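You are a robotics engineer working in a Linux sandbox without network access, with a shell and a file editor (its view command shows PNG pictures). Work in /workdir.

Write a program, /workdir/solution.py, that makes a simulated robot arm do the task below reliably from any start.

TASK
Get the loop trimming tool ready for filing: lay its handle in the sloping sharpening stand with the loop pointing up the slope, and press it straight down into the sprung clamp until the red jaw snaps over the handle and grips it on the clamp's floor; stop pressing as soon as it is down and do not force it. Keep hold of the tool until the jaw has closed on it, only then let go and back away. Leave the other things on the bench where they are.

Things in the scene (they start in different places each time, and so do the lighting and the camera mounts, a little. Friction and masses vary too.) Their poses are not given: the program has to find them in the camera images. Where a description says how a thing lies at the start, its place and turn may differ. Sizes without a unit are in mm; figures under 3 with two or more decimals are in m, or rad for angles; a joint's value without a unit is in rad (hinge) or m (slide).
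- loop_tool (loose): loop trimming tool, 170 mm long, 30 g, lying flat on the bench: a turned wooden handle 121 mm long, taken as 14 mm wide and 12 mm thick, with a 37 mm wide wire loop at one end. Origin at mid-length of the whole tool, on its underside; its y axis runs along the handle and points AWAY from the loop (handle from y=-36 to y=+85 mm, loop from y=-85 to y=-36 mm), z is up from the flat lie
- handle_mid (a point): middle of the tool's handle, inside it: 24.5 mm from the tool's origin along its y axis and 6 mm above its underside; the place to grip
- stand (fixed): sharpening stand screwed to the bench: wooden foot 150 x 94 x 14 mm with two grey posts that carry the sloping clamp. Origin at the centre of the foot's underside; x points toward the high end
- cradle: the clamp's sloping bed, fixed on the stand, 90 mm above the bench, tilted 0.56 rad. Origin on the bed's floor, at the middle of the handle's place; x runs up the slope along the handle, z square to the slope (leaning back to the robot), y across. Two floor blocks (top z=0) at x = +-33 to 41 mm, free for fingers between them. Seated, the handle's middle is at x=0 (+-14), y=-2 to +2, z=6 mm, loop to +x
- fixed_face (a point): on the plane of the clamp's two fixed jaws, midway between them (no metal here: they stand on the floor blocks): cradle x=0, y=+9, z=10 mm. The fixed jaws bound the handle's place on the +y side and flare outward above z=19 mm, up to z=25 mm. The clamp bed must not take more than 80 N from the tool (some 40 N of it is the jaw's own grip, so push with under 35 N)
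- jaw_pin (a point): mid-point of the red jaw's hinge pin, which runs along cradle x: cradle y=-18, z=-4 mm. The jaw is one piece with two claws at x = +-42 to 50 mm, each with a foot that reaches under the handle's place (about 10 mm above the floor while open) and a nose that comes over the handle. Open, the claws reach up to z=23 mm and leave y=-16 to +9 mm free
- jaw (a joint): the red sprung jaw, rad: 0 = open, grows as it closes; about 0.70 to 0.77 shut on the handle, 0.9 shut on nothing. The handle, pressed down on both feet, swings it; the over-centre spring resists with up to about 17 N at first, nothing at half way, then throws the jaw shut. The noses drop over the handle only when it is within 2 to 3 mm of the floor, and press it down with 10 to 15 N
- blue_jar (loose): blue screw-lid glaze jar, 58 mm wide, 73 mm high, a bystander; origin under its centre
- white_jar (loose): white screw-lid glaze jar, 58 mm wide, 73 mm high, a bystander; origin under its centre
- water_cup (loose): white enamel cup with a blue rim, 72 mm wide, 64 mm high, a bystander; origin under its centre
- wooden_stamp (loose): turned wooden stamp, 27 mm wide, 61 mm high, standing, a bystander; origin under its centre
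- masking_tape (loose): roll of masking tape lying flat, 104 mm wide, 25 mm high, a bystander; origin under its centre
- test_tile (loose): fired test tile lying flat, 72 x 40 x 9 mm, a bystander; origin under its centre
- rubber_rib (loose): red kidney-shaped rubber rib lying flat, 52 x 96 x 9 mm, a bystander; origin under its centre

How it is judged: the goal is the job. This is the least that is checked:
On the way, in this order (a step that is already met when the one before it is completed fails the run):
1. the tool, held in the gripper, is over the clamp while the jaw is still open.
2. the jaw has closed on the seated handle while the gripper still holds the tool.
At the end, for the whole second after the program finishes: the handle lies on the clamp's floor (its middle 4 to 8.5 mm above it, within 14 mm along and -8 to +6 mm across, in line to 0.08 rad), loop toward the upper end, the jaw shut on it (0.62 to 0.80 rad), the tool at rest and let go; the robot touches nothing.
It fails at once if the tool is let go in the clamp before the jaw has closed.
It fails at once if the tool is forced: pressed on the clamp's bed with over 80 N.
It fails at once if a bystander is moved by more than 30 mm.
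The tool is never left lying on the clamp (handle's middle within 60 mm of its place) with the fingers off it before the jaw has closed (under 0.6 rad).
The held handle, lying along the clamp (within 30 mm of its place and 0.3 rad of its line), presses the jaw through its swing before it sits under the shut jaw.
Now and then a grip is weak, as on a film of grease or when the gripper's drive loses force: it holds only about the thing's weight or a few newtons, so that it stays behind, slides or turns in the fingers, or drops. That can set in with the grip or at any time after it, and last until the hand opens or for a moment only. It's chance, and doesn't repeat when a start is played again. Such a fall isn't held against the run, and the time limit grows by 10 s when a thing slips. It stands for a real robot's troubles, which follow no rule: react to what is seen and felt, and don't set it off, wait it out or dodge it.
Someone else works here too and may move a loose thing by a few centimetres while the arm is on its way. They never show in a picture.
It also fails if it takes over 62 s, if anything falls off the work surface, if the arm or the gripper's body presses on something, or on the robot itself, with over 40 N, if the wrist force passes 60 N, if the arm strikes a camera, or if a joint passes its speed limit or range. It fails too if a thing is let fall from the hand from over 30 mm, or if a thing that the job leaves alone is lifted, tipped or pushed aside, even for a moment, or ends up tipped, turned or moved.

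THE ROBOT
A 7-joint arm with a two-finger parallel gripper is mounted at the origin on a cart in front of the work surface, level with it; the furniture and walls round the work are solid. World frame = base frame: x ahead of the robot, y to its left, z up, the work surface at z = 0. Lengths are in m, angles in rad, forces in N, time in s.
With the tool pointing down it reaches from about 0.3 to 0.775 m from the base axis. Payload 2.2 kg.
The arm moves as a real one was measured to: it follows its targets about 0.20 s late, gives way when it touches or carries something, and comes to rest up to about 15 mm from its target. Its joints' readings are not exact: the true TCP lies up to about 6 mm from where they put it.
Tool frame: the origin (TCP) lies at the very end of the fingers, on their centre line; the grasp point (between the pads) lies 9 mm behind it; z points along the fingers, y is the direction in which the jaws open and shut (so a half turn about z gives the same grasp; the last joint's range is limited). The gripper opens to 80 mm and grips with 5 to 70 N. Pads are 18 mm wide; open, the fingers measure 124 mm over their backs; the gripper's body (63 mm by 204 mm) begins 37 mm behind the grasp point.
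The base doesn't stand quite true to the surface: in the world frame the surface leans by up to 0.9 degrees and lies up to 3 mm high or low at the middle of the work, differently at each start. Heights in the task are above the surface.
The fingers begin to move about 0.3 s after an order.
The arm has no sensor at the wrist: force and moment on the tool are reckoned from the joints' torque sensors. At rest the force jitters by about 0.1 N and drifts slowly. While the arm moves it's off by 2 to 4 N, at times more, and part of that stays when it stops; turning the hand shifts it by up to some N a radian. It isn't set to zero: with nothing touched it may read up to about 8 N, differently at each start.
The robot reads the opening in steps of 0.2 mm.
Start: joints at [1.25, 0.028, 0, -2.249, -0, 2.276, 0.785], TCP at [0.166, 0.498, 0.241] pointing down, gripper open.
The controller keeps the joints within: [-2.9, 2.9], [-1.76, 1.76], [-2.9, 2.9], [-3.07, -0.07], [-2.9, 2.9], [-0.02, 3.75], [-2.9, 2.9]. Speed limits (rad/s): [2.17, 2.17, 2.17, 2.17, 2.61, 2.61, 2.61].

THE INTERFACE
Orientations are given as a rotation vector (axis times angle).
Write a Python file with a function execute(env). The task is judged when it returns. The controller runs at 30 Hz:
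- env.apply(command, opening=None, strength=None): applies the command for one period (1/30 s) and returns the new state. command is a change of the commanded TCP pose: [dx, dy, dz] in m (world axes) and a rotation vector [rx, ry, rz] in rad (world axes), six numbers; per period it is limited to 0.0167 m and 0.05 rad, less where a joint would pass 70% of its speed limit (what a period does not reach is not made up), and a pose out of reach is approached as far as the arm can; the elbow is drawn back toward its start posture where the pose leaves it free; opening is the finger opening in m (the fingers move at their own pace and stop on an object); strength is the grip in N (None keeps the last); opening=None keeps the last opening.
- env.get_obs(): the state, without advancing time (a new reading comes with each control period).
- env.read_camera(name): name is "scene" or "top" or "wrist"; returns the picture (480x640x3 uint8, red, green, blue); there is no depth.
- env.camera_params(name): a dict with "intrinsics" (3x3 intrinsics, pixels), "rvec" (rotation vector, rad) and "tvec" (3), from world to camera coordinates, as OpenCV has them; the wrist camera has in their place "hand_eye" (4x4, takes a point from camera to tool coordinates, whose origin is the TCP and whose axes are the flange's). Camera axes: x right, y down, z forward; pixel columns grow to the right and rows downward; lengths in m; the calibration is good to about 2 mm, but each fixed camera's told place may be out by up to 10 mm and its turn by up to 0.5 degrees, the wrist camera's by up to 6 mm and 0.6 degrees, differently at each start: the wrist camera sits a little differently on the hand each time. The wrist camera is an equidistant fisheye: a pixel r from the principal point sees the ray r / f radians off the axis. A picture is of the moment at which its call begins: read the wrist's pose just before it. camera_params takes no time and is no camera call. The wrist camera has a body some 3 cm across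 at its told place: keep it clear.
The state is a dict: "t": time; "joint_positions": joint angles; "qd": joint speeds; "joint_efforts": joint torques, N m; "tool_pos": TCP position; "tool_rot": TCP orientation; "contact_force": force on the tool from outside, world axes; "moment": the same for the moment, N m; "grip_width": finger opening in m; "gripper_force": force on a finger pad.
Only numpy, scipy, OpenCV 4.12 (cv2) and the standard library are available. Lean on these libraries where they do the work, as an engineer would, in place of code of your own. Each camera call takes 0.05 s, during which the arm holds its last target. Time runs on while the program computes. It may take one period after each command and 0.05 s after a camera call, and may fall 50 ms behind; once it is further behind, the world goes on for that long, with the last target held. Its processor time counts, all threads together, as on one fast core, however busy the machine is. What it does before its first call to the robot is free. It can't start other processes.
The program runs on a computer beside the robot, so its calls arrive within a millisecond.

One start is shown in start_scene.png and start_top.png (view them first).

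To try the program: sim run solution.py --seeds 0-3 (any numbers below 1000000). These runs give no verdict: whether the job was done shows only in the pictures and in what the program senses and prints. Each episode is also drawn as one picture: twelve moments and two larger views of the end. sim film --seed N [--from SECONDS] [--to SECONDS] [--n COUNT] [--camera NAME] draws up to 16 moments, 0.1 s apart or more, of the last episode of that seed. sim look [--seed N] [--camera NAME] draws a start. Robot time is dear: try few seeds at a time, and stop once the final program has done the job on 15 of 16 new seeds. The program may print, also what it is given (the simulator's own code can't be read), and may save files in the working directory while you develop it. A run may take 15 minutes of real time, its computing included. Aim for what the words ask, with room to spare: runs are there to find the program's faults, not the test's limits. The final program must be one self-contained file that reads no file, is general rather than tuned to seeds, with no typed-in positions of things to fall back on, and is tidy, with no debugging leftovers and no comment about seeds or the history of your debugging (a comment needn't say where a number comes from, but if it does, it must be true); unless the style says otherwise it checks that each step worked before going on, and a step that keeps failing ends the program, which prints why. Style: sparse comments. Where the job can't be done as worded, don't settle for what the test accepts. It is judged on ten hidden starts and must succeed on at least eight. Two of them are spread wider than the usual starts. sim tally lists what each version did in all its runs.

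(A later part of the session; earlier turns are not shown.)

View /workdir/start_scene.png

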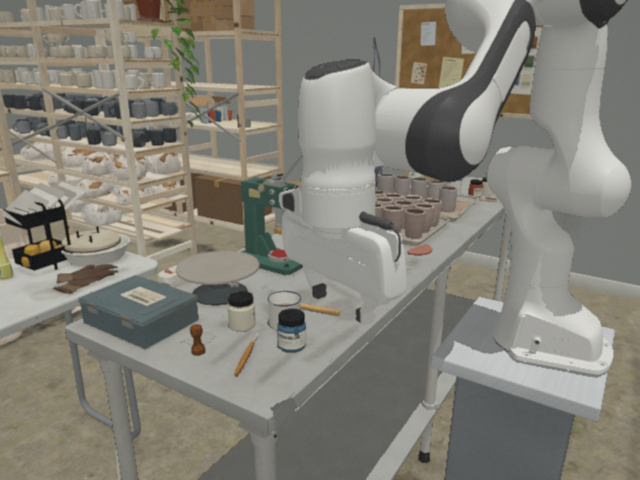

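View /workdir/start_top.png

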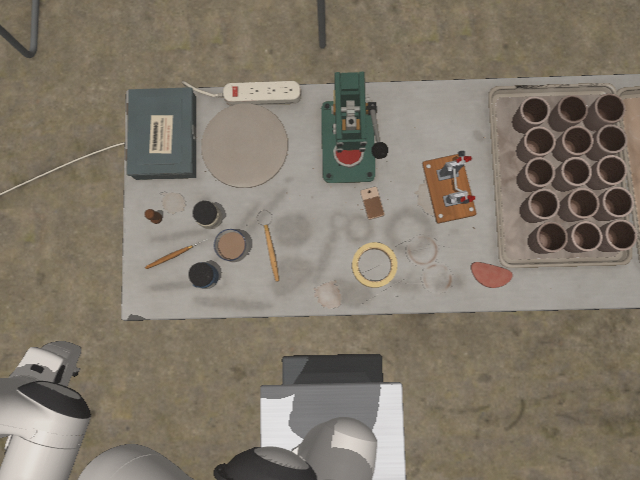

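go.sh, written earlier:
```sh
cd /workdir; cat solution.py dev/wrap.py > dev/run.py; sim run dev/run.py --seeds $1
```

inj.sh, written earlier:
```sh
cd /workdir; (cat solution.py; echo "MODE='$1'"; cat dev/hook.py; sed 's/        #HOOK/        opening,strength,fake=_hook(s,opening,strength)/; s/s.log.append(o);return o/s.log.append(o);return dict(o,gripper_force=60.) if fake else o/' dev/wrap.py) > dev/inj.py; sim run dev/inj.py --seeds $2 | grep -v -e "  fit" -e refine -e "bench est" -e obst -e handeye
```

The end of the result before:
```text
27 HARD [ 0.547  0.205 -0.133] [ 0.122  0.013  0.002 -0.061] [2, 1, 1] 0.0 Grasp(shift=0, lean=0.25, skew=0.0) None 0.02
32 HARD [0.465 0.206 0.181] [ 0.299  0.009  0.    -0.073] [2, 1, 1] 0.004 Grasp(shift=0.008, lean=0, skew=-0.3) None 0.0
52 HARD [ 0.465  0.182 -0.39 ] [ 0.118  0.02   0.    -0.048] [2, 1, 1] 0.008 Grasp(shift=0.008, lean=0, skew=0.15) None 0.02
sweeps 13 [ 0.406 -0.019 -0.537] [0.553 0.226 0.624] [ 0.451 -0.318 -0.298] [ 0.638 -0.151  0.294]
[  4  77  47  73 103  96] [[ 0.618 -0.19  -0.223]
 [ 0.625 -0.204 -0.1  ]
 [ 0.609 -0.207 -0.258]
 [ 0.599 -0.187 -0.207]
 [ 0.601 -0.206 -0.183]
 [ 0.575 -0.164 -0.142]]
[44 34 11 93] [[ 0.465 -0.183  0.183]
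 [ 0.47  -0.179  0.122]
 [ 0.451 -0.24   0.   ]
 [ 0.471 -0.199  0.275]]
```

```bash
cd /workdir && cat -n solution.py | sed -n 1,480p
```

```bash
cd /workdir && cat -n solution.py | sed -n '481,$p'; cat dev/go.sh dev/inj.sh dev/fk.py
```

```text
     1	"""Pick up the loop trimming tool and press its handle into the sprung clamp.
     2	
     3	A hand pose is (x, y, z, yaw, pitch); pitch leans the hand back from straight down.
     4	A tool pose on the bench is (x, y, yaw): the handle's middle and the way to the loop.
     5	"""
     6	from collections import deque
     7	from contextlib import suppress
     8	from copy import copy
     9	from itertools import product
    10	from typing import NamedTuple
    11	
    12	import cv2
    13	import numpy as np
    14	from scipy.interpolate import PchipInterpolator
    15	from scipy.optimize import least_squares
    16	from scipy.spatial.transform import Rotation
    17	
    18	RATE = 30
    19	LAG_STEPS = 8
    20	JOINT_SPEEDS = np.array([2.17] * 4 + [2.61] * 3)
    21	OPEN, SWEEP_OPEN, CLAMP_OPEN, EMPTY, GRIP = 0.04, 0.07, 0.032, 0.008, 60.0
    22	PUSH_LIMIT, PRESS_SPEED, JAW_SHUT = 28.0, 0.02, 0.5
    23	LOOK_Z, HOVER_Z, CARRY_Z, CARRY_REACH, LOOK_REACH = 0.18, 0.05, 0.17, 0.47, 0.52
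    24	CLEARANCE, LEAST_CLEARANCE = 0.010, 0.003
    25	FAR_STAND = 0.57
    26	WORKSPACE = (0.22, 0.84), (-0.56, 0.56)
    27	
    28	BUTT, FERRULE_END, HANDLE_Z, LOOP_RADIUS = 0.0605, 0.0725, 0.006, 0.018
    29	SLOPE, CRADLE_Z = 0.56, 0.09
    30	STAND_POSTS = [(x, y, 0.022, z) for x, z in ((-0.04, 0.095), (0.03, 0.145)) for y in (-0.022, -0.004, 0.012)]
    31	JAW_PIN = np.array([0.0, -0.018, -0.004])
    32	CLAW_OUTLINE = 1e-3 * np.array([(-12.8, -1.6), (-3.7, 7.1), (-4.6, 8.7), (-18.2, 17.7),
    33	                                (-22.0, 19.4), (-35.1, 9.7), (-35.2, 8.5), (-25.0, -2.6)])
    34	PAD_HALF_WIDTH, PAD_THICKNESS, PAD_LENGTH, PAD_SETBACK = 0.0087, 0.0095, 0.015, 0.002
    35	LOW_Z, TAPE_Z, CUP_Z, JAR_Z, WHEEL_Z, TALL_Z = 0.012, 0.026, 0.064, 0.073, 0.072, 0.3
    36	CUP_RADIUS, JAR_RADIUS, WHEEL_RADIUS, WHEEL_OVERHANG = 0.036, 0.029, 0.095, 0.02
    37	
    38	
    39	class Failure(Exception):
    40	    """The job cannot go on."""
    41	
    42	
    43	class Retry(Exception):
    44	    """This attempt did not work."""
    45	
    46	
    47	class Stuck(Retry):
    48	    """The jaw stayed open although the grip held."""
    49	
    50	
    51	# ---------------------------------------------------------------- geometry
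    52	
    53	def frame(origin=(0, 0, 0), rotvec=(0, 0, 0)):
    54	    matrix = np.eye(4)
    55	    matrix[:3, :3] = Rotation.from_rotvec(rotvec).as_matrix()
    56	    matrix[:3, 3] = origin
    57	    return matrix
    58	
    59	
    60	def transform(matrix, points):
    61	    return np.asarray(points) @ matrix[:3, :3].T + matrix[:3, 3]
    62	
    63	
    64	def flat_frame(pose, z=0.0):
    65	    return frame((pose[0], pose[1], z), (0, 0, pose[2]))
    66	
    67	
    68	def hand_rotation(pose):
    69	    return Rotation.from_euler("ZYX", [pose[3], -pose[4], np.pi])
    70	
    71	
    72	def hand_frame(pose):
    73	    return frame(pose[:3], hand_rotation(pose).as_rotvec())
    74	
    75	
    76	def heading(yaw):
    77	    return np.array([np.cos(yaw), np.sin(yaw)])
    78	
    79	
    80	def wrap(angle):
    81	    return (angle + np.pi) % (2 * np.pi) - np.pi
    82	
    83	
    84	def hand_yaw(xy, yaw):
    85	    """The yaw nearest to the wanted one that the last joint can reach above xy."""
    86	    middle = np.arctan2(xy[1], xy[0]) + np.pi / 4
    87	    return middle + np.clip(wrap(yaw - middle), -2.8, 2.8)
    88	
    89	
    90	def lattice(*axes):
    91	    return np.stack(np.meshgrid(*axes, indexing="ij"), -1).reshape(-1, len(axes))
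    92	
    93	
    94	def directions(angles):
    95	    return np.stack([np.cos(angles), np.sin(angles)])
    96	
    97	
    98	def claw_points(end, jaw=0.0):
    99	    points = np.array([(end * x, y, z) for x in (0.0425, 0.0495) for y, z in CLAW_OUTLINE])
   100	    return transform(frame(JAW_PIN, (jaw, 0, 0)), points - JAW_PIN)
   101	
   102	
   103	def foot_points():
   104	    corner = (0.071, 0.0431) + 0.0034 * directions(np.linspace(0, np.pi / 2, 4)).T
   105	    return np.array([(sx * x, sy * y, z) for x, y in corner
   106	                     for sx, sy, z in product((1, -1), (1, -1), (-0.0007, 0.0103))])
   107	
   108	
   109	def hand_points(opening, camera_place):
   110	    """Points on the fingers, the gripper's body and the camera, in tool coordinates."""
   111	    tips = lattice([-0.009, 0.009], [opening / 2, opening / 2 + 0.014], [0])
   112	    backs = lattice([-0.0105, 0.0105], [opening / 2, opening / 2 + 0.022], [-0.02, -0.035])
   113	    body = lattice(np.linspace(-0.0315, 0.0315, 3), np.linspace(-0.102, 0.102, 15), [-0.046, -0.075])
   114	    camera = camera_place + lattice([-0.015, 0.015], [-0.015, 0.015], [0.015])
   115	    fingers = np.vstack([tips, backs])
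   116	    return np.vstack([fingers, fingers * (1, -1, 1), body, camera])
   117	
   118	
   119	CRADLE = frame((0, 0, CRADLE_Z), (0, -SLOPE, 0))
   120	FOOT = foot_points()
   121	TOOL_OUTLINE = np.vstack([lattice(np.linspace(-0.06, 0.06, 9), [-0.007, 0.007], [0]),
   122	                          lattice([0.078, 0.091, 0.106], [-0.018, 0, 0.018], [0])])
   123	AROUND = directions(np.linspace(0, 2 * np.pi, 24, endpoint=False))
   124	
   125	
   126	# ---------------------------------------------------------------- vision
   127	
   128	class Sheet:
   129	    """A metric raster on the xy plane of a frame; rows run along x, columns along y."""
   130	
   131	    def __init__(self, plane, x_range, y_range, step):
   132	        self.plane, self.step = plane, step
   133	        self.xs, self.ys = np.arange(*x_range, step), np.arange(*y_range, step)
   134	        self.shape = len(self.xs), len(self.ys)
   135	
   136	    def to_xy(self, cells):
   137	        return np.asarray(cells) * self.step + (self.xs[0], self.ys[0])
   138	
   139	    def to_cells(self, xy):
   140	        return np.rint((xy - np.array([self.xs[0], self.ys[0]])) / self.step).astype(int)
   141	
   142	
   143	class View:
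   144	    """A white-balanced picture and the camera that took it."""
   145	
   146	    def __init__(self, picture, intrinsics, pose, fisheye):
   147	        sample = picture[::6, ::6]
   148	        hsv = cv2.cvtColor(sample, cv2.COLOR_RGB2HSV)
   149	        greyish = hsv[..., 1] < np.percentile(hsv[..., 1], 35) + 1
   150	        grey = sample[greyish & (hsv[..., 2] >= np.median(hsv[..., 2][greyish]))].mean(0)
   151	        self.rgb = cv2.transform(picture, np.diag(grey.mean() / grey))
   152	        self.focal, self.centre = intrinsics[0, 0], intrinsics[:2, 2]
   153	        self.pose, self.fisheye = pose, fisheye
   154	
   155	    def hsv(self):
   156	        return cv2.cvtColor(cv2.GaussianBlur(self.rgb, (3, 3), 0.7), cv2.COLOR_RGB2HSV)
   157	
   158	    def project(self, points):
   159	        local = transform(np.linalg.inv(self.pose), points)
   160	        if not self.fisheye:
   161	            return self.centre + self.focal * local[:, :2] / local[:, 2:]
   162	        off_axis = np.hypot(local[:, :1], local[:, 1:2]) + 1e-9
   163	        return self.centre + self.focal * local[:, :2] * np.arctan2(off_axis, local[:, 2:]) / off_axis
   164	
   165	    def rectify(self, sheet):
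   166	        pixels = self.project(transform(sheet.plane, lattice(sheet.xs, sheet.ys, [0.0])))
   167	        return cv2.remap(self.rgb, pixels.reshape(*sheet.shape, 2).astype(np.float32), None,
   168	                         cv2.INTER_LINEAR, borderValue=(128, 128, 128))
   169	
   170	    def shows(self, points):
   171	        pixels = self.project(points)
   172	        return np.all((pixels > 0) & (pixels < self.rgb.shape[1::-1]))
   173	
   174	    def extents(self, points, along):
   175	        """How far the picture of some points reaches along each of the given directions."""
   176	        return (self.project(points) @ along).max(0)
   177	
   178	    def silhouette(self, points, margin):
   179	        mask = np.zeros(self.rgb.shape[:2], np.uint8)
   180	        hull = cv2.convexHull(np.rint(self.project(points)).astype(np.int32))
   181	        cv2.fillConvexPoly(mask, hull, 1)
   182	        cv2.polylines(mask, [hull], True, 1, 2 * margin + 1)
   183	        return mask > 0
   184	
   185	
   186	def to_hsv(rgb):
   187	    return cv2.cvtColor(rgb, cv2.COLOR_RGB2HSV)
   188	
   189	
   190	def disc(radius):
   191	    return cv2.getStructuringElement(cv2.MORPH_ELLIPSE, (2 * radius + 1,) * 2)
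   192	
   193	
   194	def despeckle(mask, radius=1):
   195	    return cv2.morphologyEx(mask.astype(np.uint8), cv2.MORPH_OPEN, disc(radius)) > 0
   196	
   197	
   198	def is_wood(hsv, saturation=80):
   199	    h, s, v = cv2.split(hsv)
   200	    return (h >= 8) & (v > 20) & (((h <= 20) & (s > saturation)) | ((h <= 26) & (s > 155)))
   201	
   202	
   203	def handle_masks(hsv):
   204	    """Wood, and then only the yellower wood that tells the handle from the stand's foot."""
   205	    wood = is_wood(hsv)
   206	    yield wood
   207	    yellower = cv2.medianBlur(hsv[..., 0], 3) > 15
   208	    yield despeckle(wood & yellower)
   209	
   210	
   211	def is_red(hsv):
   212	    h, s, _ = cv2.split(hsv)
   213	    return despeckle(((h < 6) | (h > 172)) & (s > 110))
   214	
   215	
   216	def blobs(mask, least=1):
   217	    """The (row, column) cells of each connected part of a mask, largest first."""
   218	    _, labels, stats, _ = cv2.connectedComponentsWithStats(mask.astype(np.uint8))
   219	    found = []
   220	    for label in 1 + np.argsort(-stats[1:, 4]):
   221	        x, y, w, h, area = stats[label]
   222	        if area >= least:
   223	            found.append(np.argwhere(labels[y:y + h, x:x + w] == label) + (y, x))
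   224	    return found
   225	
   226	
   227	def mask_extents(mask, along):
   228	    return (np.argwhere(mask)[:, ::-1] @ along).max(0) + 0.5
   229	
   230	
   231	def loop_score(view, tool):
   232	    """How clearly a thin ring shows just beyond the handle's forward end."""
   233	    sheet = Sheet(flat_frame(tool, HANDLE_Z), (0.06, 0.125), (-0.03, 0.03), 0.001)
   234	    grey = cv2.cvtColor(view.rectify(sheet), cv2.COLOR_RGB2GRAY)
   235	    smooth = cv2.medianBlur(grey, 9)
   236	    lines = cv2.dilate(np.minimum(cv2.absdiff(grey, smooth) / (smooth + 10.0), 0.15), disc(1))
   237	    ring = directions(np.linspace(-2.5, 2.5, 30)).T
   238	    scores = [0.0]
   239	    for centre in lattice(FERRULE_END + LOOP_RADIUS + np.linspace(-0.006, 0.006, 9), [-0.002, 0, 0.002]):
   240	        on, inside = (lines[tuple(sheet.to_cells(centre + radius * ring).T)]
   241	                      for radius in (LOOP_RADIUS, LOOP_RADIUS / 2))
   242	        scores.append(np.sqrt(on).mean() - np.sqrt(inside).mean())
   243	    return max(scores)
   244	
   245	
   246	def ferrule_score(view, tool):
   247	    """How much yellower the forward end is than the butt."""
   248	    sheet = Sheet(flat_frame(tool, HANDLE_Z), (0.004 - BUTT, FERRULE_END - 0.004), (-0.002, 0.0021), 0.001)
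   249	    hue = to_hsv(view.rectify(sheet))[..., 0]
   250	    return 0.025 * np.clip(np.median(hue[-9:]) - np.median(hue[:9]), -3, 3)
   251	
   252	
   253	def find_handles(view, sheet):
   254	    """Every handle-like stick, each way round, as (score, tool pose, length), best first."""
   255	    found = []
   256	    for mask in handle_masks(to_hsv(view.rectify(sheet))):
   257	        for cells in blobs(mask, 0.0007 / sheet.step ** 2):
   258	            xy = sheet.to_xy(cells)
   259	            mean = xy.mean(0)
   260	            axes = np.linalg.eigh(np.cov(xy.T))[1]
   261	            local = (xy - mean) @ axes
   262	            width, length = np.ptp(local, axis=0)
   263	            known = any(np.linalg.norm(mean - tool[:2]) < 0.02 for _, tool, _ in found)
   264	            if known or not (0.11 < length < 0.155 and width < 0.022):
   265	                continue
   266	            middle = mean + axes[:, 1] * (local[:, 1].max() + local[:, 1].min()) / 2
   267	            for axis in (axes[:, 1], -axes[:, 1]):
   268	                tool = np.r_[middle - axis * (FERRULE_END - BUTT) / 2, np.arctan2(axis[1], axis[0])]
   269	                score = loop_score(view, tool) + (ferrule_score(view, tool) if length > 0.126 else 0)
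   270	                found.append((score, tool, length - sheet.step))
   271	    return sorted(found, key=lambda entry: -entry[0])
   272	
   273	
   274	def track_handle(view, tool):
   275	    """How far the handle lies from where it is expected: (along, across, turn)."""
   276	    sheet = Sheet(flat_frame(tool, HANDLE_Z), (-0.025, 0.11), (-0.03, 0.03), 0.001)
   277	    for mask in handle_masks(to_hsv(view.rectify(sheet))):
   278	        for cells in blobs(mask, 400):
   279	            x, y = sheet.to_xy(cells).T
   280	            slope, across = np.polyfit(x, y, 1)
   281	            if np.ptp(y - slope * x) < 0.02 and np.ptp(x) > 0.035:
   282	                return np.array([x.max() - FERRULE_END, across, np.arctan(slope)])
   283	    return None
   284	
   285	
   286	def find_stand(view):
   287	    """The stand's foot as (x, y, yaw), its high end away from the robot."""
   288	    sheet = Sheet(frame((0, 0, 0.014)), *WORKSPACE, 0.002)
   289	    hsv = to_hsv(view.rectify(sheet))
   290	    for saturation in (95, 70, 125, 55):
   291	        for cells in blobs(is_wood(hsv, saturation), 1000):
   292	            centre, (a, b), angle = cv2.minAreaRect(sheet.to_xy(cells).astype(np.float32))
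   293	            if abs(max(a, b) - 0.15) < 0.02 and abs(min(a, b) - 0.094) < 0.02:
   294	                yaw = np.radians(angle) + (np.pi / 2 if b > a else 0)
   295	                if heading(yaw) @ centre < 0:
   296	                    yaw += np.pi
   297	                return np.r_[centre, wrap(yaw)]
   298	    return None
   299	
   300	
   301	def fit_stand(view):
   302	    """Fit the outlines of the foot and of the open claws; gives the cradle's frame."""
   303	    guess = find_stand(view)
   304	    if guess is None:
   305	        return None
   306	    hsv = view.hsv()
   307	    wood, red = despeckle(is_wood(hsv), 2), is_red(hsv)
   308	    parts = [FOOT] + [transform(CRADLE, claw_points(end)) for end in (1, -1)]
   309	
   310	    def placed(x):
   311	        return flat_frame(guess) @ frame(x[:3] * 1e-3, x[3:] * 1e-3)
   312	
   313	    def misfit(x, seen):
   314	        outline = [view.extents(transform(placed(x), part), AROUND) - extents
   315	                   for part, extents in zip(parts, seen)]
   316	        return np.concatenate(outline + [x / (20, 20, 10, 40, 30, 100)])
   317	
   318	    x = np.zeros(6)
   319	    for margin, scale in ((30, 6), (8, 2), (4, 0.7)):
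   320	        masks = [colour & view.silhouette(transform(placed(x), part), margin)
   321	                 for part, colour in zip(parts, (wood, red, red))]
   322	        if min(mask.sum() for mask in masks) < 150:
   323	            return None
   324	        seen = [mask_extents(mask, AROUND) for mask in masks]
   325	        x = least_squares(misfit, x, args=(seen,), loss="cauchy", f_scale=scale, max_nfev=20, ftol=1e-4).x
   326	    errors = np.median(np.abs(misfit(x, seen)[:-6]).reshape(3, -1), axis=1)
   327	    print('   fit', errors, x)
   328	    return placed(x) @ CRADLE if errors.max() < 2 else None
   329	
   330	
   331	def refine_cradle(view, cradle):
   332	    """Shift the cradle in its own plane to match the open upper claw's outer side."""
   333	    claw, along = claw_points(1), directions(np.linspace(-1.2, 1.2, 9))
   334	    red = is_red(view.hsv()) & view.silhouette(transform(cradle, claw), 25)
   335	    if red.sum() < 150:
   336	        return cradle
   337	    seen = mask_extents(red, along)
   338	    fit = least_squares(lambda x: view.extents(transform(cradle, claw + np.r_[x * 1e-3, 0]), along) - seen,
   339	                        np.zeros(2), loss="soft_l1")
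   340	    print('   refine', fit.x, fit.fun.round(1))
   341	    return cradle @ frame(np.r_[fit.x * 1e-3, 0]) if np.abs(fit.fun).max() < 5 else cradle
   342	
   343	
   344	def jaw_angle(view, cradle):
   345	    """The jaw's angle, from how far the upper claw reaches out to the -y side."""
   346	    angles = np.linspace(-0.1, 1.0, 45)
   347	    claws = [transform(cradle, claw_points(1, -angle)) for angle in angles]
   348	    red = is_red(view.hsv()) & view.silhouette(np.vstack(claws[::11]), 15)
   349	    if red.sum() < 150:
   350	        return 0.0
   351	    rightward = directions(np.array([0.0]))
   352	    reach = np.array([view.extents(claw, rightward)[0] for claw in claws])
   353	    return angles[np.abs(reach - mask_extents(red, rightward)[0]).argmin()]
   354	
   355	
   356	def handle_in_hand(view, hand):
   357	    """(loop-side end's x, sideways offset, near width, far width) in tool coordinates."""
   358	    sheet = Sheet(hand @ frame((0, 0, -HANDLE_Z)), (0.012, 0.095), (-0.014, 0.014), 0.00025)
   359	    hsv = to_hsv(cv2.GaussianBlur(view.rectify(sheet), (5, 5), 1))
   360	    parts = blobs(despeckle(is_wood(hsv) & (hsv[..., 0] > 13), 3), 3000)
   361	    if not parts:
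   362	        return None
   363	    x, y = sheet.to_xy(parts[0]).T
   364	    end = np.percentile(x, 99.5)
   365	    near, far = x < 0.024, x > end - 0.018
   366	    if not near.any() or np.ptp(y) > 0.02:
   367	        return None
   368	    return np.array([end, y[near].mean(), near.sum() * sheet.step ** 2 / 0.012,
   369	                     far.sum() * sheet.step ** 2 / 0.018])
   370	
   371	
   372	def handle_in_clamp(view, cradle):
   373	    """Where the handle's middle lies in the cradle, (x, y), from the end that sticks out of it."""
   374	    sheet = Sheet(cradle @ frame((0, 0, HANDLE_Z)), (0.053, 0.1), (-0.015, 0.015), 0.0005)
   375	    hsv = to_hsv(view.rectify(sheet))
   376	    parts = blobs(despeckle(is_wood(hsv) & (hsv[..., 0] > 15), 4), 100)
   377	    if not parts:
   378	        return None
   379	    x, y = sheet.to_xy(parts[0]).T
   380	    return x.max() - FERRULE_END, y.mean()
   381	
   382	
   383	def calibrate_hand_eye(views, told, opening):
   384	    """Correct the wrist camera's place so that the dark pads' edges fall where they are seen."""
   385	    inner, outer = opening / 2 + 0.001, opening / 2 + PAD_THICKNESS
   386	    edges = [(lattice([PAD_HALF_WIDTH], np.linspace(inner, outer - 0.001, 5), [0]), (0, 0, 1)),
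   387	             (lattice([PAD_HALF_WIDTH], [outer], np.linspace(0.001 - PAD_LENGTH, -0.001, 10)), (0, 1, 0)),
   388	             (lattice([-PAD_HALF_WIDTH], np.linspace(inner, outer - 0.003, 5), [-PAD_LENGTH]), (-1, 0, 0))]
   389	    points = np.vstack([edge * (1, side, 1) for edge, _ in edges for side in (1, -1)]) - (0, 0, PAD_SETBACK)
   390	    outward = np.vstack([np.tile(way, (len(edge), 1)) * (1, side, 1) for edge, way in edges for side in (1, -1)])
   391	    shades = [np.log(cv2.GaussianBlur(view.rgb.max(2).astype(np.float32), (0, 0), 1) + 5) for view in views]
   392	    camera = copy(views[0])
   393	    camera.pose = told
   394	    best = np.zeros(3)
   395	    for reach, step in ((0.007, 0.001), (0.0012, 0.0003)):
   396	        shifts = best + lattice(*[np.arange(-reach, reach + step / 2, step)] * 3)
   397	        light, dark = (camera.project(np.vstack(points + sign * step * outward - shifts[:, None]))
   398	                       .reshape(len(shifts), -1, 2).astype(np.float32) for sign in (1, -1))
   399	        contrast = sum((cv2.remap(shade, light, None, cv2.INTER_LINEAR)
   400	                        - cv2.remap(shade, dark, None, cv2.INTER_LINEAR)).clip(-0.4, 0.4) for shade in shades)
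   401	        best = shifts[contrast.mean(1).argmax()]
   402	    return frame(best) @ told
   403	
   404	
   405	# ---------------------------------------------------------------- obstacles and planning
   406	
   407	def find_rounds(view, x_range, y_range, with_wheel):
   408	    """Jars, cup and banding wheel as (x, y, radius, height)."""
   409	    step = 0.002
   410	
   411	    def ring(inner, outer):
   412	        axis = np.arange(-int(outer / step), int(outer / step) + 1) * step
   413	        radii = np.hypot(*np.meshgrid(axis, axis))
   414	        kernel = ((radii >= inner) & (radii <= outer)).astype(np.float32)
   415	        return kernel / kernel.sum()
   416	
   417	    def rectified(z):
   418	        sheet = Sheet(frame((0, 0, z)), x_range, y_range, step)
   419	        return sheet, view.rectify(sheet).astype(np.float32)
   420	
   421	    def peaks(score, least, radius, z):
   422	        best = (score == cv2.dilate(score, np.ones((21, 21), np.uint8))) & (score > least)
   423	        return [(*xy, radius, z) for xy in sheet.to_xy(np.argwhere(best))]
   424	
   425	    sheet, rgb = rectified(JAR_Z - 0.006)
   426	    value = rgb.max(2)
   427	    dark = (value < 0.47 * np.percentile(value, 75)).astype(np.float32)
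   428	    shade = np.log(value + 8)
   429	    contrast = cv2.filter2D(shade, -1, ring(0.028, 0.034)) - cv2.filter2D(shade, -1, ring(0, 0.024))
   430	    found = peaks(contrast * (cv2.filter2D(dark, -1, ring(0, 0.022)) > 0.9), 0.35, JAR_RADIUS, JAR_Z)
   431	    if with_wheel:
   432	        tint = cv2.GaussianBlur(3 * np.log((rgb[..., 0] + 8) / (rgb[..., 2] + 8)), (3, 3), 0)
   433	        edges = sum(np.hypot(cv2.Sobel(layer, -1, 1, 0), cv2.Sobel(layer, -1, 0, 1))
   434	                    for layer in (shade, tint)).clip(0, 0.7)
   435	        score = (cv2.filter2D(edges, -1, ring(WHEEL_RADIUS - step, WHEEL_RADIUS + step))
   436	                 - cv2.filter2D(edges, -1, ring(0, WHEEL_RADIUS - 4 * step)))
   437	        found += peaks(score, max(0.15, 0.999 * score.max()), WHEEL_RADIUS, WHEEL_Z)
   438	
   439	    sheet, rgb = rectified(CUP_Z)
   440	    blue = ((rgb[..., 2] - rgb[..., :2].max(2)) / (rgb.sum(2) + 20)).clip(0, 0.08)
   441	    score = (cv2.filter2D(blue, -1, ring(CUP_RADIUS - 0.003, CUP_RADIUS + 0.001))
   442	             - cv2.filter2D(blue, -1, ring(0, CUP_RADIUS - 0.008)))
   443	    water = cv2.filter2D(is_wood(to_hsv(rgb.astype(np.uint8)), 35).astype(np.float32), -1, ring(0, 0.028))
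   444	    return found + peaks(score * (water > 0.35), 0.006, CUP_RADIUS, CUP_Z)
   445	
   446	
   447	def find_coloured(view, tool):
   448	    """Bench points under coloured things other than the tool, by the things' height."""
   449	    sheet = Sheet(frame((0, 0, LOW_Z)), *WORKSPACE, 0.002)
   450	    h, s, v = cv2.split(to_hsv(view.rectify(sheet)))
   451	    coloured = despeckle(s > 50)
   452	    own = transform(flat_frame(tool), lattice([-0.07, 0.082], [-0.013, 0.013], [0]))
   453	    coloured = cv2.fillConvexPoly(coloured.astype(np.uint8),
   454	                                  cv2.convexHull(sheet.to_cells(own[:, :2])[:, ::-1].astype(np.int32)), 0) > 0
   455	    masks = {LOW_Z: coloured,
   456	             TAPE_Z: despeckle((s > 45) & (h > 20) & (h < 36)),
   457	             TALL_Z: despeckle((s > 35) & (h > 60) & (h < 92), 3)}
   458	    points = {z: sheet.to_xy(np.argwhere(mask)) for z, mask in masks.items()}
   459	    stamps = [cells for cells in blobs(despeckle((s > 95) & (h > 4) & (h < 16), 3), 60)
   460	              if np.ptp(cells, axis=0).max() * sheet.step < 0.044 and len(cells) < 280]
   461	    points[CUP_Z] = sheet.to_xy(np.vstack(stamps + [np.empty((0, 2))]))
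   462	    return points
   463	
   464	
   465	class Obstacles:
   466	    """Distance maps of what stands on the bench, one for each height."""
   467	
   468	    def __init__(self, points, rounds):
   469	        self.sheet = sheet = Sheet(frame(), *WORKSPACE, 0.002)
   470	        free = {z: np.ones(sheet.shape, np.uint8) for z in {*points, *(r[3] for r in rounds)}}
   471	        for z, xy in points.items():
   472	            free[z][self.cells(xy)] = 0
   473	        for x, y, radius, z in rounds:
   474	            row, column = sheet.to_cells(np.array([x, y]))
   475	            cv2.circle(free[z], (int(column), int(row)), round(radius / sheet.step), 0, -1)
   476	        self.maps = {z: cv2.distanceTransform(mask, cv2.DIST_L2, 5) * sheet.step for z, mask in free.items()}
   477	
   478	    def cells(self, xy):
   479	        return tuple(self.sheet.to_cells(xy).clip(0, np.array(self.sheet.shape) - 1).T)
   480
```

```text
   481	    def clearance(self, points, under_wheel=False):
   482	        cells = self.cells(points[:, :2])
   483	        gaps = []
   484	        for z, distance in self.maps.items():
   485	            aside = distance[cells] + (WHEEL_OVERHANG if under_wheel and z == WHEEL_Z else 0)
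   486	            gaps.append(np.hypot(aside, np.maximum(points[:, 2] - z, 0)).min())
   487	        return min(gaps)
   488	
   489	
   490	class Grasp(NamedTuple):
   491	    """Shift along the handle, lean of the hand, and skew (the closing fingers turn the tool)."""
   492	    shift: float
   493	    lean: float
   494	    skew: float
   495	
   496	    @property
   497	    def opening(self):
   498	        return OPEN + 0.02 * abs(self.skew)
   499	
   500	    def pose(self, tool, z):
   501	        return np.r_[tool[:2] + self.shift * heading(tool[2]), z, hand_yaw(tool, tool[2] + self.skew), self.lean]
   502	
   503	
   504	def grasp_options(stand):
   505	    """Plainest first. Leaning keeps the wrist back at a far stand, but cramps it at a near one."""
   506	    leans = (0.25, 0.15, 0) if stand[0] > FAR_STAND else (0, 0.15, 0.3)
   507	    return [Grasp(shift, lean, side * skew) for lean in leans for skew in np.linspace(0, 0.75, 6)
   508	            for shift in (0, -0.008, 0.008) for side in ((1, -1) if skew else (1,))]
   509	
   510	
   511	def plan_grasp(tool, obstacles, camera_place, options):
   512	    """The first grasp that has room to spare, or else the roomiest: (clearance, grasp)."""
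   513	    best = -1.0, None
   514	    for grasp in options:
   515	        if best[0] > (2 if grasp.lean == options[0].lean else 1.2) * CLEARANCE:
   516	            break
   517	        pose = grasp.pose(tool, 0.0)
   518	        turn = wrap(pose[3] - tool[2])
   519	        clearance = obstacles.clearance(transform(hand_frame(pose), hand_points(grasp.opening, camera_place)))
   520	        if abs(turn) > 0.01 and clearance > best[0]:
   521	            outline = TOOL_OUTLINE - (grasp.shift, 0, 0)
   522	            turned = [transform(flat_frame((*pose[:2], tool[2] + part * turn)), outline) for part in (0.5, 1)]
   523	            clearance = min(clearance, obstacles.clearance(np.vstack(turned), under_wheel=True) - 0.002)
   524	        if abs(turn) < 0.8 and clearance > best[0] + 0.001:
   525	            best = clearance, grasp
   526	    return best
   527	
   528	
   529	def plan_sweep(tool, obstacles, camera_place, options):
   530	    """Slide the tool sideways to where it can be gripped: (clearance, start pose, travel).
   531	
   532	    The fingertips push its side or, with no gap to get into, drag it by its top.
   533	    """
   534	    hand = hand_points(SWEEP_OPEN, camera_place)
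   535	    best, best_merit = None, -np.inf
   536	    for side, distance in product((1, -1), (0.03, 0.055, 0.08, 0.11)):
   537	        way = heading(tool[2] + side * np.pi / 2)
   538	        path = np.linspace(0, distance, 6)[:, None, None] * np.r_[way, 0]
   539	        swept = np.vstack(transform(flat_frame(tool), TOOL_OUTLINE) + path[2:])
   540	        if obstacles.clearance(swept, under_wheel=True) < 0.012:
   541	            continue
   542	        room = plan_grasp(tool + np.r_[distance * way, 0], obstacles, camera_place, options)[0]
   543	        if room < CLEARANCE:
   544	            continue
   545	        for facing, lean, shift, (gap, z, free_run) in product(
   546	                (1, -1), (0.15, 0.4, 0.6), (0, -0.015, -0.03, -0.045),
   547	                ((0.025, 0.003, 0.009), (0.02, 0.003, 0.004), (0.007, 2 * HANDLE_Z, 0.005))):
   548	            yaw = tool[2] - facing * side * np.pi / 2
   549	            xy = tool[:2] + shift * heading(tool[2]) - gap * way
   550	            if abs(wrap(hand_yaw(xy, yaw) - yaw)) > 1e-6:
   551	                continue
   552	            start = np.r_[xy, z + PAD_HALF_WIDTH * np.sin(lean), hand_yaw(xy, yaw), facing * lean]
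   553	            points = transform(hand_frame(start), hand)
   554	            clearance = obstacles.clearance(np.vstack([*(points + path), points + (0, 0, 0.03)]))
   555	            merit = (4 * min(clearance, 1.5 * CLEARANCE) + min(room, 2 * CLEARANCE) + 0.2 * shift + gap
   556	                     - 0.005 * lean - 0.001 * abs(start[3] - 0.8) - 0.2 * abs(distance - 0.055))
   557	            if clearance > LEAST_CLEARANCE and merit > best_merit:
   558	                best_merit, best = merit, (clearance, start, (distance + free_run) * way)
   559	    return best
   560	
   561	
   562	# ---------------------------------------------------------------- arm
   563	
   564	class Arm:
   565	    """Follows hand poses and learns the offset by which the arm misses its target."""
   566	
   567	    def __init__(self, env):
   568	        self.env = env
   569	        self.obs = env.get_obs()
   570	        self.sent_position = np.array(self.obs["tool_pos"])
   571	        self.sent_rotation = Rotation.from_rotvec(self.obs["tool_rot"])
   572	        yaw, pitch, _ = self.sent_rotation.as_euler("ZYX")
   573	        self.pose = np.r_[self.sent_position, yaw, -pitch]
   574	        self.history = deque([self.pose], LAG_STEPS)
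   575	        self.offset = np.zeros(6)
   576	        self.opening, self.strength = 0.08, GRIP
   577	
   578	    @property
   579	    def position(self):
   580	        return np.array(self.obs["tool_pos"])
   581	
   582	    @property
   583	    def force(self):
   584	        return np.array(self.obs["contact_force"])
   585	
   586	    @property
   587	    def width(self):
   588	        return self.obs["grip_width"]
   589	
   590	    def error(self, pose):
   591	        turn = hand_rotation(pose) * Rotation.from_rotvec(self.obs["tool_rot"]).inv()
   592	        return np.r_[pose[:3] - self.position, turn.as_rotvec()]
   593	
   594	    def step(self, pose, gain=0.0, yielding=(), slack=0.0):
   595	        """One control period; learns nothing along the yielding directions or within the slack."""
   596	        self.pose = np.array(pose, float)
   597	        self.history.append(self.pose)
   598	        if gain:
   599	            error = self.error(self.history[0])
   600	            for axis in yielding:
   601	                error[:3] -= axis * (axis @ error[:3])
   602	            band = slack * np.array([1, 1, 1, 4, 4, 4])
   603	            self.offset += gain * (error - error.clip(-band, band))
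   604	        position = self.pose[:3] + self.offset[:3]
   605	        rotation = Rotation.from_rotvec(self.offset[3:]) * hand_rotation(self.pose)
   606	        command = np.r_[position - self.sent_position, (rotation * self.sent_rotation.inv()).as_rotvec()]
   607	        self.obs = self.env.apply(command, opening=self.opening, strength=self.strength)
   608	        self.sent_position, self.sent_rotation = position, rotation
   609	
   610	    def hold(self, seconds):
   611	        for _ in range(round(seconds * RATE)):
   612	            self.step(self.pose)
   613	
   614	    def move(self, *poses, speed=0.3, watch=None, slack=0.015):
   615	        """A smooth move through the poses, slowed where a joint nears the controller's speed cap."""
   616	        path = np.array([self.pose, *poses])
   617	        legs = np.diff(path, axis=0)
   618	        times = np.maximum(np.linalg.norm(legs[:, :3], axis=1) / speed, np.linalg.norm(legs[:, 3:], axis=1) / 0.95)
   619	        knots = np.r_[0, np.cumsum(times + 1e-3)]
   620	        curve = PchipInterpolator(knots / knots[-1], path)
   621	        stride = 1 / ((knots[-1] * 1.15 + 0.25) * RATE)
   622	        phase, pace = 0.0, 1.0
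   623	        while phase < 1:
   624	            load = np.max(np.abs(self.obs["qd"]) / JOINT_SPEEDS)
   625	            pace += 0.3 * (np.interp(load, (0.35, 0.65), (1, 0.3)) - pace)
   626	            phase = min(1.0, phase + stride * pace)
   627	            self.step(curve(phase * phase * (3 - 2 * phase)), 0.1, slack=slack)
   628	            if watch:
   629	                watch()
   630	
   631	    def settle(self, tolerance=0.0015, timeout=1.5):
   632	        """Close in on the pose; keeps on past the timeout while the arm is far from it."""
   633	        self.hold(0.2)
   634	        steady = 0
   635	        for count in range(4 * RATE):
   636	            self.step(self.pose, 0.08)
   637	            error = self.error(self.pose)
   638	            miss = max(np.linalg.norm(error[:3]), np.linalg.norm(error[3:]) / 8)
   639	            steady = steady + 1 if miss < tolerance else 0
   640	            if steady >= 4 or (count > timeout * RATE and miss < 0.005):
   641	                return
   642	        raise Failure("the arm does not reach its target")
   643	
   644	    def wait_for_fingers(self):
   645	        self.hold(0.45)
   646	        for _ in range(2 * RATE):
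   647	            before = self.width
   648	            self.hold(0.1)
   649	            if abs(self.width - before) < 0.0005:
   650	                return
   651	
   652	    def touch_down(self):
   653	        """Go down until something is felt; gives the TCP's height there."""
   654	        down = np.array([0, 0, -0.03 / RATE, 0, 0])
   655	        unloaded = [self.force[2]]
   656	        while self.pose[2] > -0.04:
   657	            self.step(self.pose + down, 0.08, [np.array([0, 0, 1.0])])
   658	            if self.force[2] - np.median(unloaded[:12]) > 5:
   659	                self.pose[2] = self.position[2]
   660	                return self.position[2]
   661	            unloaded.append(self.force[2])
   662	        raise Failure("the bench was not felt under the fingers")
   663	
   664	
   665	# ---------------------------------------------------------------- the job
   666	
   667	class Job:
   668	    def __init__(self, env):
   669	        self.env = env
   670	        self.arm = Arm(env)
   671	        self.home = self.arm.pose.copy()
   672	        wrist = env.camera_params("wrist")
   673	        self.intrinsics, self.hand_eye = np.array(wrist["intrinsics"]), np.array(wrist["hand_eye"])
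   674	        self.camera_place = self.hand_eye[:3, 3].copy()
   675	        self.calibrated = False
   676	        self.bench_z, self.top_turn, self.top_error = 0.0, 0.0, np.zeros(2)
   677	        self.stand = self.cradle = self.tool = self.pick_pose = None
   678	
   679	    def look(self):
   680	        obs = self.env.get_obs()
   681	        self.hand = frame(obs["tool_pos"], obs["tool_rot"])
   682	        return View(self.env.read_camera("wrist"), self.intrinsics, self.hand @ self.hand_eye, True)
   683	
   684	    def survey(self):
   685	        """Read the top camera; gives the places where the tool may lie, likeliest first."""
   686	        params = self.env.camera_params("top")
   687	        pose = np.linalg.inv(frame(params["tvec"], params["rvec"]))
   688	        top = View(self.env.read_camera("top"), np.array(params["intrinsics"]), pose, False)
   689	        if self.stand is None:
   690	            self.stand = find_stand(top)
   691	        if self.stand is None:
   692	            raise Failure("the stand is not in the top camera's picture")
   693	        posts = [(*transform(flat_frame(self.stand), (x, y, 0))[:2], radius, z) for x, y, radius, z in STAND_POSTS]
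   694	        self.top, self.top_rounds = top, find_rounds(top, *WORKSPACE, True) + posts
   695	        places = []
   696	        for _, tool, _ in find_handles(top, Sheet(frame((0, 0, HANDLE_Z)), *WORKSPACE, 0.002)):
   697	            if all(np.linalg.norm(tool[:2] - other[:2]) > 0.02 for other in places):
   698	                places.append(tool)
   699	        return places
   700	
   701	    def look_at_bench(self):
   702	        """A wrist view in which the bench is at z = 0."""
   703	        view = self.look()
   704	        view.pose = frame((0, 0, -self.bench_z)) @ view.pose
   705	        return view
   706	
   707	    def spot_tool(self, view, near):
   708	        """The tool's pose and its handle's apparent length, or None twice."""
   709	        sheet = Sheet(frame((0, 0, HANDLE_Z)), *((at - 0.18, at + 0.18) for at in near[:2]), 0.001)
   710	        found = find_handles(view, sheet)
   711	        print('   spot', [(round(s, 2), t.round(4), round(l, 4)) for s, t, l in found[:2]])
   712	        return found[0][1:] if found and found[0][0] > 0.06 else (None, None)
   713	
   714	    def confirm_tool(self, tolerance):
   715	        """Update the tool's pose if a new picture shows it about where it was."""
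   716	        offset = track_handle(self.look_at_bench(), self.tool)
   717	        print('   track', offset)
   718	        if offset is None or np.any(np.abs(offset) > (1.5 * tolerance, tolerance, 12 * tolerance)):
   719	            return False
   720	        self.tool = np.r_[transform(flat_frame(self.tool), (*offset[:2], 0))[:2], self.tool[2] + offset[2]]
   721	        return True
   722	
   723	    def look_for_tool(self, near):
   724	        """Go above a place and find the tool there with the wrist camera."""
   725	        arm = self.arm
   726	        first = None if self.calibrated else self.look()
   727	        bearing = np.arctan2(near[1], near[0])
   728	        yaw = bearing + np.clip(wrap(near[2] - bearing), -0.7, 0.7)
   729	        xy = near[:2] - 0.06 * heading(yaw)
   730	        goal = np.r_[xy * min(1, LOOK_REACH / np.linalg.norm(xy)), LOOK_Z, yaw, 0.3]
   731	        raised = np.r_[arm.pose[:2], 0.1, arm.pose[3], np.clip(arm.pose[4], -0.2, 0.2)]
   732	        arm.move(raised if arm.pose[2] < 0.1 else arm.pose, goal, speed=0.35)
   733	        arm.settle(0.012)
   734	        if first is not None:
   735	            told = self.hand_eye
   736	            self.hand_eye = calibrate_hand_eye([first, self.look()], told, arm.width)
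   737	            print('   handeye', (self.hand_eye - told)[:3, 3] * 1e3)
   738	            self.calibrated = True
   739	        self.view, self.view_place = self.look_at_bench(), arm.position[:2]
   740	        tool, length = self.spot_tool(self.view, near)
   741	        if tool is not None and self.pick_pose is None:
   742	            rise = self.view.pose[2, 3] * (1 - (BUTT + FERRULE_END + 0.0017) / length)
   743	            self.bench_z = np.clip(self.bench_z + rise, -0.012, 0.012)
   744	            print('   bench est', self.bench_z)
   745	            self.view = self.look_at_bench()
   746	            tool, _ = self.spot_tool(self.view, near)
   747	        return tool
   748	
   749	    def locate_tool(self):
   750	        """Search with the top camera, the arm out of its way, and confirm with the wrist."""
   751	        for place in self.survey():
   752	            self.tool = self.look_for_tool(place + np.r_[self.top_error, 0])
   753	            if self.tool is not None:
   754	                self.top_points = find_coloured(self.top, place)
   755	                turn = wrap(self.tool[2] - place[2])
   756	                self.top_turn = turn if abs(turn) < 0.08 else 0.0
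   757	                error = self.tool[:2] - place[:2]
< truncated lines 278-356 >
...36	                    if self.confirm_tool(0.005):
   837	                        return
   838	            self.find_again()
   839	        raise Failure("the tool could not be approached")
   840	
   841	    def find_again(self):
   842	        self.tool = self.look_for_tool(self.tool)
   843	        if self.tool is None:
   844	            self.arm.move(np.r_[self.home[:3], 0.6, 0], speed=0.4)
   845	            self.arm.hold(0.2)
   846	            self.locate_tool()
   847	
   848	    def grip(self):
   849	        arm = self.arm
   850	        self.bench_z = arm.touch_down()
   851	        self.pick_pose, self.trail = arm.pose.copy(), []
   852	        arm.opening, arm.strength = 0.0, GRIP
   853	        arm.wait_for_fingers()
   854	        if not EMPTY < arm.width < 0.016:
   855	            raise Retry("the fingers did not close on the handle")
   856	        self.tool[2] = arm.pose[3]
   857	        self.held = self.measure_handle(self.look())
   858	        print(round(self.arm.obs['t'], 1), 'grip', self.bench_z, self.arm.width, self.arm.obs['gripper_force'], self.held)
   859	        if self.held is not None:
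   860	            self.tool[:2] = arm.position[:2] + (self.held[0] - FERRULE_END) * heading(arm.pose[3])
   861	
   862	    def handle_frame(self):
   863	        """Like the tool frame, but square to the held handle."""
   864	        return self.hand @ frame(rotvec=(0, -self.pick_pose[4], 0))
   865	
   866	    def measure_handle(self, view):
   867	        return handle_in_hand(view, self.handle_frame())
   868	
   869	    def feel_grip(self):
   870	        """Checks the grip and leaves a trail of poses to retreat along."""
   871	        arm = self.arm
   872	        if not self.trail or np.linalg.norm((arm.pose - self.trail[-1])[:3]) > 0.02:
   873	            self.trail.append(arm.pose)
   874	        if arm.width < EMPTY:
   875	            raise Retry("the tool has left the fingers")
   876	        if arm.obs["gripper_force"] < 0.3 * GRIP:
   877	            raise Retry("the grip has gone weak")
   878	
   879	    def check_grip(self, view):
   880	        """Compare the handle's place in the fingers with the first clear sight of it."""
   881	        now = self.measure_handle(view)
   882	        if self.held is None:
   883	            self.held = now
   884	        print('   held', None if now is None else (now - self.held) * 1e3, self.arm.obs['gripper_force'])
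   885	        if now is None or np.any(np.abs(now - self.held) > (0.004, 0.002, 0.0006, 0.0005)):
   886	            raise Retry("the tool has slipped in the fingers")
   887	        if abs(now[0] - FERRULE_END) > 0.016:
   888	            raise Retry("the fingers have missed the handle's middle")
   889	
   890	    def lift_poses(self):
   891	        """Up and back along the handle, so that the loop leaves any overhang."""
   892	        pose = self.pick_pose
   893	        back = np.r_[-0.04 * heading(pose[3]), 0.045, 0, 0]
   894	        points = transform(hand_frame(pose + back), np.vstack([hand_points(0.014, self.camera_place), TOOL_OUTLINE[:18]]))
   895	        if self.obstacles.clearance(points) < CLEARANCE:
   896	            back[:2] = 0
   897	        return pose + (0, 0, 0.03, 0, 0), pose + back, np.r_[(pose + back)[:2], 0.11, pose[3:]]
   898	
   899	    def carry_poses(self):
   900	        """Along the near side of the bench, clear of the tall things at the back."""
   901	        pick, stand = self.pick_pose, self.stand
   902	        return [np.r_[min(pick[0] - 0.03, CARRY_REACH), pick[1] - 0.03, CARRY_Z - 0.03, pick[3:]],
   903	                np.r_[min(stand[0] - 0.05, CARRY_REACH), stand[1], CARRY_Z, stand[2], SLOPE]]
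   904	
   905	    def cradle_pose(self, cradle, x, y, z):
   906	        """The hand pose that puts the middle of the handle's underside at a place in the cradle."""
   907	        along = cradle[:3, 0]
   908	        end, aside = (FERRULE_END, 0) if self.held is None else self.held[:2]
   909	        position = transform(cradle, (x + FERRULE_END - end, y + aside, z))
   910	        return np.r_[position, np.arctan2(along[1], along[0]), np.arcsin(along[2]) + self.pick_pose[4]]
   911	
   912	    def lift(self):
   913	        """Raise the tool off the bench; gives the rest of the way to the stand."""
   914	        first, *route = *self.lift_poses(), *self.carry_poses()
   915	        self.feel_grip()
   916	        self.arm.move(first, speed=0.05, slack=0, watch=self.feel_grip)
   917	        view = self.look()
   918	        if self.held is not None and self.measure_handle(view) is not None:
   919	            self.check_grip(view)
   920	        return route
   921	
   922	    def measure_clamp(self, route=()):
   923	        """From beside the clamp, where the tool does not hide it, measure it and check the grip."""
   924	        arm = self.arm
   925	        guess = self.cradle
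   926	        if guess is None:
   927	            guess = flat_frame(self.stand + np.r_[self.top_error, 0]) @ CRADLE
   928	        for x, y in ((-0.02, -0.076), (-0.03, -0.088), (-0.02, -0.105), (-0.03, -0.05)):
   929	            pose = self.cradle_pose(guess, x, y, 0.08) - (0, 0, 0, 0, self.pick_pose[4])
   930	            arm.move(*route, pose, watch=self.feel_grip)
   931	            route = ()
   932	            arm.settle(0.006, 0.4)
   933	            arm.hold(0.15)
   934	            self.feel_grip()
   935	            view = self.look()
   936	            outline = lattice([0.0, FERRULE_END + 0.01], [-0.008, 0.008], [-0.012, 0])
   937	            handle = view.silhouette(transform(self.handle_frame(), outline), 4)
   938	            masked = copy(view)
   939	            masked.rgb = np.where(handle[..., None], np.uint8(128), view.rgb)
   940	            cradle = fit_stand(masked)
   941	            print(round(arm.obs['t'], 1), 'cradle', guess[:3, 3], None if cradle is None else (cradle[:3, 3], Rotation.from_matrix(cradle[:3, :3]).as_euler('ZYX')))
   942	            if cradle is None:
   943	                continue
   944	            self.cradle = guess = cradle
   945	            if not np.any(handle & view.silhouette(transform(cradle @ np.linalg.inv(CRADLE), FOOT), 3)):
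   946	                self.check_grip(view)
   947	                return
   948	        raise Retry("the open clamp could not be made out")
   949	
   950	    def depth(self):
   951	        return transform(np.linalg.inv(self.cradle), self.arm.position)[2]
   952	
   953	    def line_up(self):
   954	        arm = self.arm
   955	        arm.move(*(self.cradle_pose(self.cradle, 0, 0, z) for z in (0.06, 0.044)),
   956	                 speed=0.2, watch=self.feel_grip)
   957	        arm.settle(0.002, 0.6)
   958	        self.cradle = refine_cradle(self.look(), self.cradle)
   959	        arm.move(self.cradle_pose(self.cradle, 0, 0, 0.039), watch=self.feel_grip)
   960	        arm.settle(0.001, 1.0)
   961	
   962	    def ease_off(self, lead):
   963	        """Bring the target back to a small lead on the hand, which bounds the push."""
   964	        arm, normal = self.arm, self.cradle[:3, 2]
   965	        goal = arm.pose + np.r_[normal * ((arm.position - arm.pose[:3]) @ normal - lead), 0, 0]
   966	        for pose in np.linspace(arm.pose, goal, 4)[1:]:
   967	            arm.step(pose)
   968	        arm.hold(0.35)
   969	
   970	    def press(self):
   971	        """Lower the handle onto the claws' feet and press until the jaw snaps."""
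   972	        arm, normal = self.arm, self.cradle[:3, 2]
   973	        unloaded = deque([arm.force @ normal], 12)
   974	        peak = 0.0
   975	        self.plog = []
   976	        for _ in range(8 * RATE):
   977	            self.feel_grip()
   978	            depth, push = self.depth(), arm.force @ normal - np.median(unloaded)
   979	            if depth > 0.026:
   980	                unloaded.append(arm.force @ normal)
   981	            peak = max(peak, push)
   982	            self.plog.append((depth, push, *transform(np.linalg.inv(self.cradle), arm.position)[:2]))
   983	            snapping = depth < 0.006 and peak > 8 and push < peak / 2
   984	            sliding = depth < 0.006 and peak < 14 and not snapping
   985	            if snapping or sliding or depth < 0.002 or push > PUSH_LIMIT:
   986	                break
   987	            speed = PRESS_SPEED * np.interp(push, (6, 22), (1, 0.35))
   988	            arm.step(arm.pose - np.r_[normal, 0, 0] * speed / RATE, 0.11 if peak > 3 else 0.08, [normal])
   989	        self.ease_off(0.005 if snapping else 0.0)
   990	        angle = jaw_angle(self.look(), self.cradle)
   991	        L = np.array(self.plog)
   992	        print(round(arm.obs['t'], 1), 'pressed peak', peak, 'jaw', angle, 'contact', L[np.argmax(L[:, 1] > 4)], 'stop', L[-1], 'y range', L[:, 3].min(), L[:, 3].max(), 'now', transform(np.linalg.inv(self.cradle), arm.position), arm.force @ normal - np.median(unloaded))
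   993	        if angle < JAW_SHUT:
   994	            raise Retry("the handle slides in the fingers") if sliding else Stuck("the jaw did not close")
   995	
   996	    def release(self):
   997	        """Let go, back away and check what is left in the clamp."""
   998	        arm = self.arm
   999	        self.ease_off(0.0)
  1000	        arm.opening = CLAMP_OPEN
  1001	        arm.wait_for_fingers()
  1002	        if arm.width < 0.025:
  1003	            raise Failure("the fingers do not open")
  1004	        arm.move(arm.pose + np.r_[0.08 * self.cradle[:3, 2], 0, 0], speed=0.12)
  1005	        arm.hold(0.3)
  1006	        view = self.look()
  1007	        angle, offset = jaw_angle(view, self.cradle), handle_in_clamp(view, self.cradle)
  1008	        print('final jaw', angle, offset)
  1009	        if angle < JAW_SHUT or offset is None or abs(offset[0]) > 0.014 or abs(offset[1]) > 0.006:
  1010	            raise Failure("the handle does not look seated under the shut jaw")
  1011	
  1012	    def back_out(self):
  1013	        """If the hand is at the clamp, leave it square to its bed."""
  1014	        arm = self.arm
  1015	        if self.cradle is not None and np.linalg.norm(arm.position - self.cradle[:3, 3]) < 0.06:
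  1016	            arm.move(arm.pose + np.r_[(0.075 - self.depth()) * self.cradle[:3, 2], 0, 0], speed=0.08)
  1017	            self.trail = [pose for pose in self.trail if np.linalg.norm(pose[:3] - self.cradle[:3, 3]) > 0.085]
  1018	
  1019	    def lay_down(self):
  1020	        """Take a tool that is still in the fingers back to where it lay, and let go there."""
  1021	        arm = self.arm
  1022	
  1023	        def check_held():
  1024	            if arm.width < EMPTY:
  1025	                if arm.pose[2] > 0.08:
  1026	                    self.tool = np.r_[min(arm.position[0], CARRY_REACH), arm.position[1], arm.pose[3]]
  1027	                raise Retry
  1028	
  1029	        with suppress(Retry):
  1030	            check_held()
  1031	            if arm.pose[2] > self.bench_z + 0.003:
  1032	                if arm.pose[2] > self.bench_z + 0.031:
  1033	                    back = [pose for pose in self.trail[::-1] if pose[2] > self.bench_z + 0.04]
  1034	                    arm.move(*back, self.pick_pose + (0, 0, 0.04, 0, 0), speed=0.27, watch=check_held)
  1035	                    arm.settle(0.003, 0.5)
  1036	                arm.strength = 5.0
  1037	                arm.touch_down()
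  1038	        arm.opening = OPEN
  1039	        arm.wait_for_fingers()
  1040	        if arm.pose[2] > 0.08:
  1041	            self.find_again()
  1042	
  1043	    def take_tool(self, trouble):
  1044	        """Get the tool to the clamp in a sound grip, after whatever went wrong last."""
  1045	        if trouble is not None:
  1046	            self.back_out()
  1047	            if isinstance(trouble, Stuck):
  1048	                return self.measure_clamp()
  1049	            self.lay_down()
  1050	        self.approach()
  1051	        self.grip()
  1052	        return self.measure_clamp(self.lift())
  1053	
  1054	    def run(self):
  1055	        self.locate_tool()
  1056	        trouble = None
  1057	        for _ in range(6):
  1058	            try:
  1059	                self.take_tool(trouble)
  1060	                self.line_up()
  1061	                self.press()
  1062	            except Retry as error:
  1063	                trouble = error
  1064	                print(f"At {self.arm.obs['t']:.1f} s {trouble}.")
  1065	            else:
  1066	                return self.release()
  1067	        raise Failure("the tool could not be brought into the clamp")
  1068	
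  1069	
  1070	def execute(env):
  1071	    try:
  1072	        Job(env).run()
  1073	    except Failure as failure:
  1074	        print(f"Stopped: {failure}.")
  1075	    else:
  1076	        print("Done: the jaw is shut on the handle.")
cd /workdir; cat solution.py dev/wrap.py > dev/run.py; sim run dev/run.py --seeds $1
cd /workdir; (cat solution.py; echo "MODE='$1'"; cat dev/hook.py; sed 's/        #HOOK/        opening,strength,fake=_hook(s,opening,strength)/; s/s.log.append(o);return o/s.log.append(o);return dict(o,gripper_force=60.) if fake else o/' dev/wrap.py) > dev/inj.py; sim run dev/inj.py --seeds $2 | grep -v -e "  fit" -e refine -e "bench est" -e obst -e handeye
import numpy as np,pickle,glob
np.set_printoptions(precision=2,suppress=True,linewidth=170)
DH=[(0,.333,0),(0,0,-1),(0,.316,1),(.0825,0,1),(-.0825,.384,-1),(0,0,1),(.088,0,1)]
def fk(q):
    T=np.eye(4);o=[]
    for (a,d,al),t in zip(DH,q):
        al*=np.pi/2;c,s,C,S=np.cos(t),np.sin(t),np.cos(al),np.sin(al)
        T=T@np.array([[c,-s,0,a],[s*C,c*C,-S,-S*d],[s*S,c*S,C,C*d],[0,0,0,1]]);o.append(T)
    return o
import cv2
d=pickle.load(open('d/p1.pkl','rb'));P=lambda n:d['p'][n]['intrinsics']@np.c_[cv2.Rodrigues(d['p'][n]['rvec'])[0],d['p'][n]['tvec']]
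X=cv2.triangulatePoints(P('scene'),P('top'),np.array([294.,120]),np.array([388.5,160]));B=(X[:3]/X[3]).ravel();print(B*100)
for f in sorted(glob.glob('d/r*.pkl')):
    L=pickle.load(open(f,'rb'))['log'];Q=np.array([l['joint_positions'] for l in L]);m=(9,0)
    for l in L[::3]:
        T=fk(l['joint_positions']);pts=[(T[6]@[0,0,z,1],.05) for z in(-.07,0,.05,.1)]+[(T[4]@[0,y,z,1],.06) for y,z in((0,0),(.07,0),(.07,-.1),(0,-.2))]
        k=min(np.linalg.norm(p[:3]-B)-r-.018 for p,r in pts);m=min(m,(k,l['t']))
    print(f,'ball',np.round(m,3),'q4min %.2f q6max %.2f'%(Q[:,3].min(),Q[:,5].max()),abs(Q).max(0))
for n in ('51180','56303','45862'):
    L=pickle.load(open(f'd/r{n}.pkl','rb'))['log'];best=(9,)
    for l in L[::2]:
        T=fk(l['joint_positions']);pts=[(T[6]@[0,0,z,1],.05) for z in(-.07,0,.05,.1)]+[(T[4]@[0,y,z,1],.06) for y,z in((0,0),(.07,0),(.07,-.1),(0,-.2))]
        k=[np.linalg.norm(p[:3]-B)-r-.018 for p,r in pts]
        if min(k)<best[0]:best=(min(k),l['t'],np.array(k)*100,l['joint_positions'],l['tool_pos'],(np.linalg.inv(T[4])@np.r_[B,1]),(np.linalg.inv(T[6])@np.r_[B,1]))
    print(n,*best)
```

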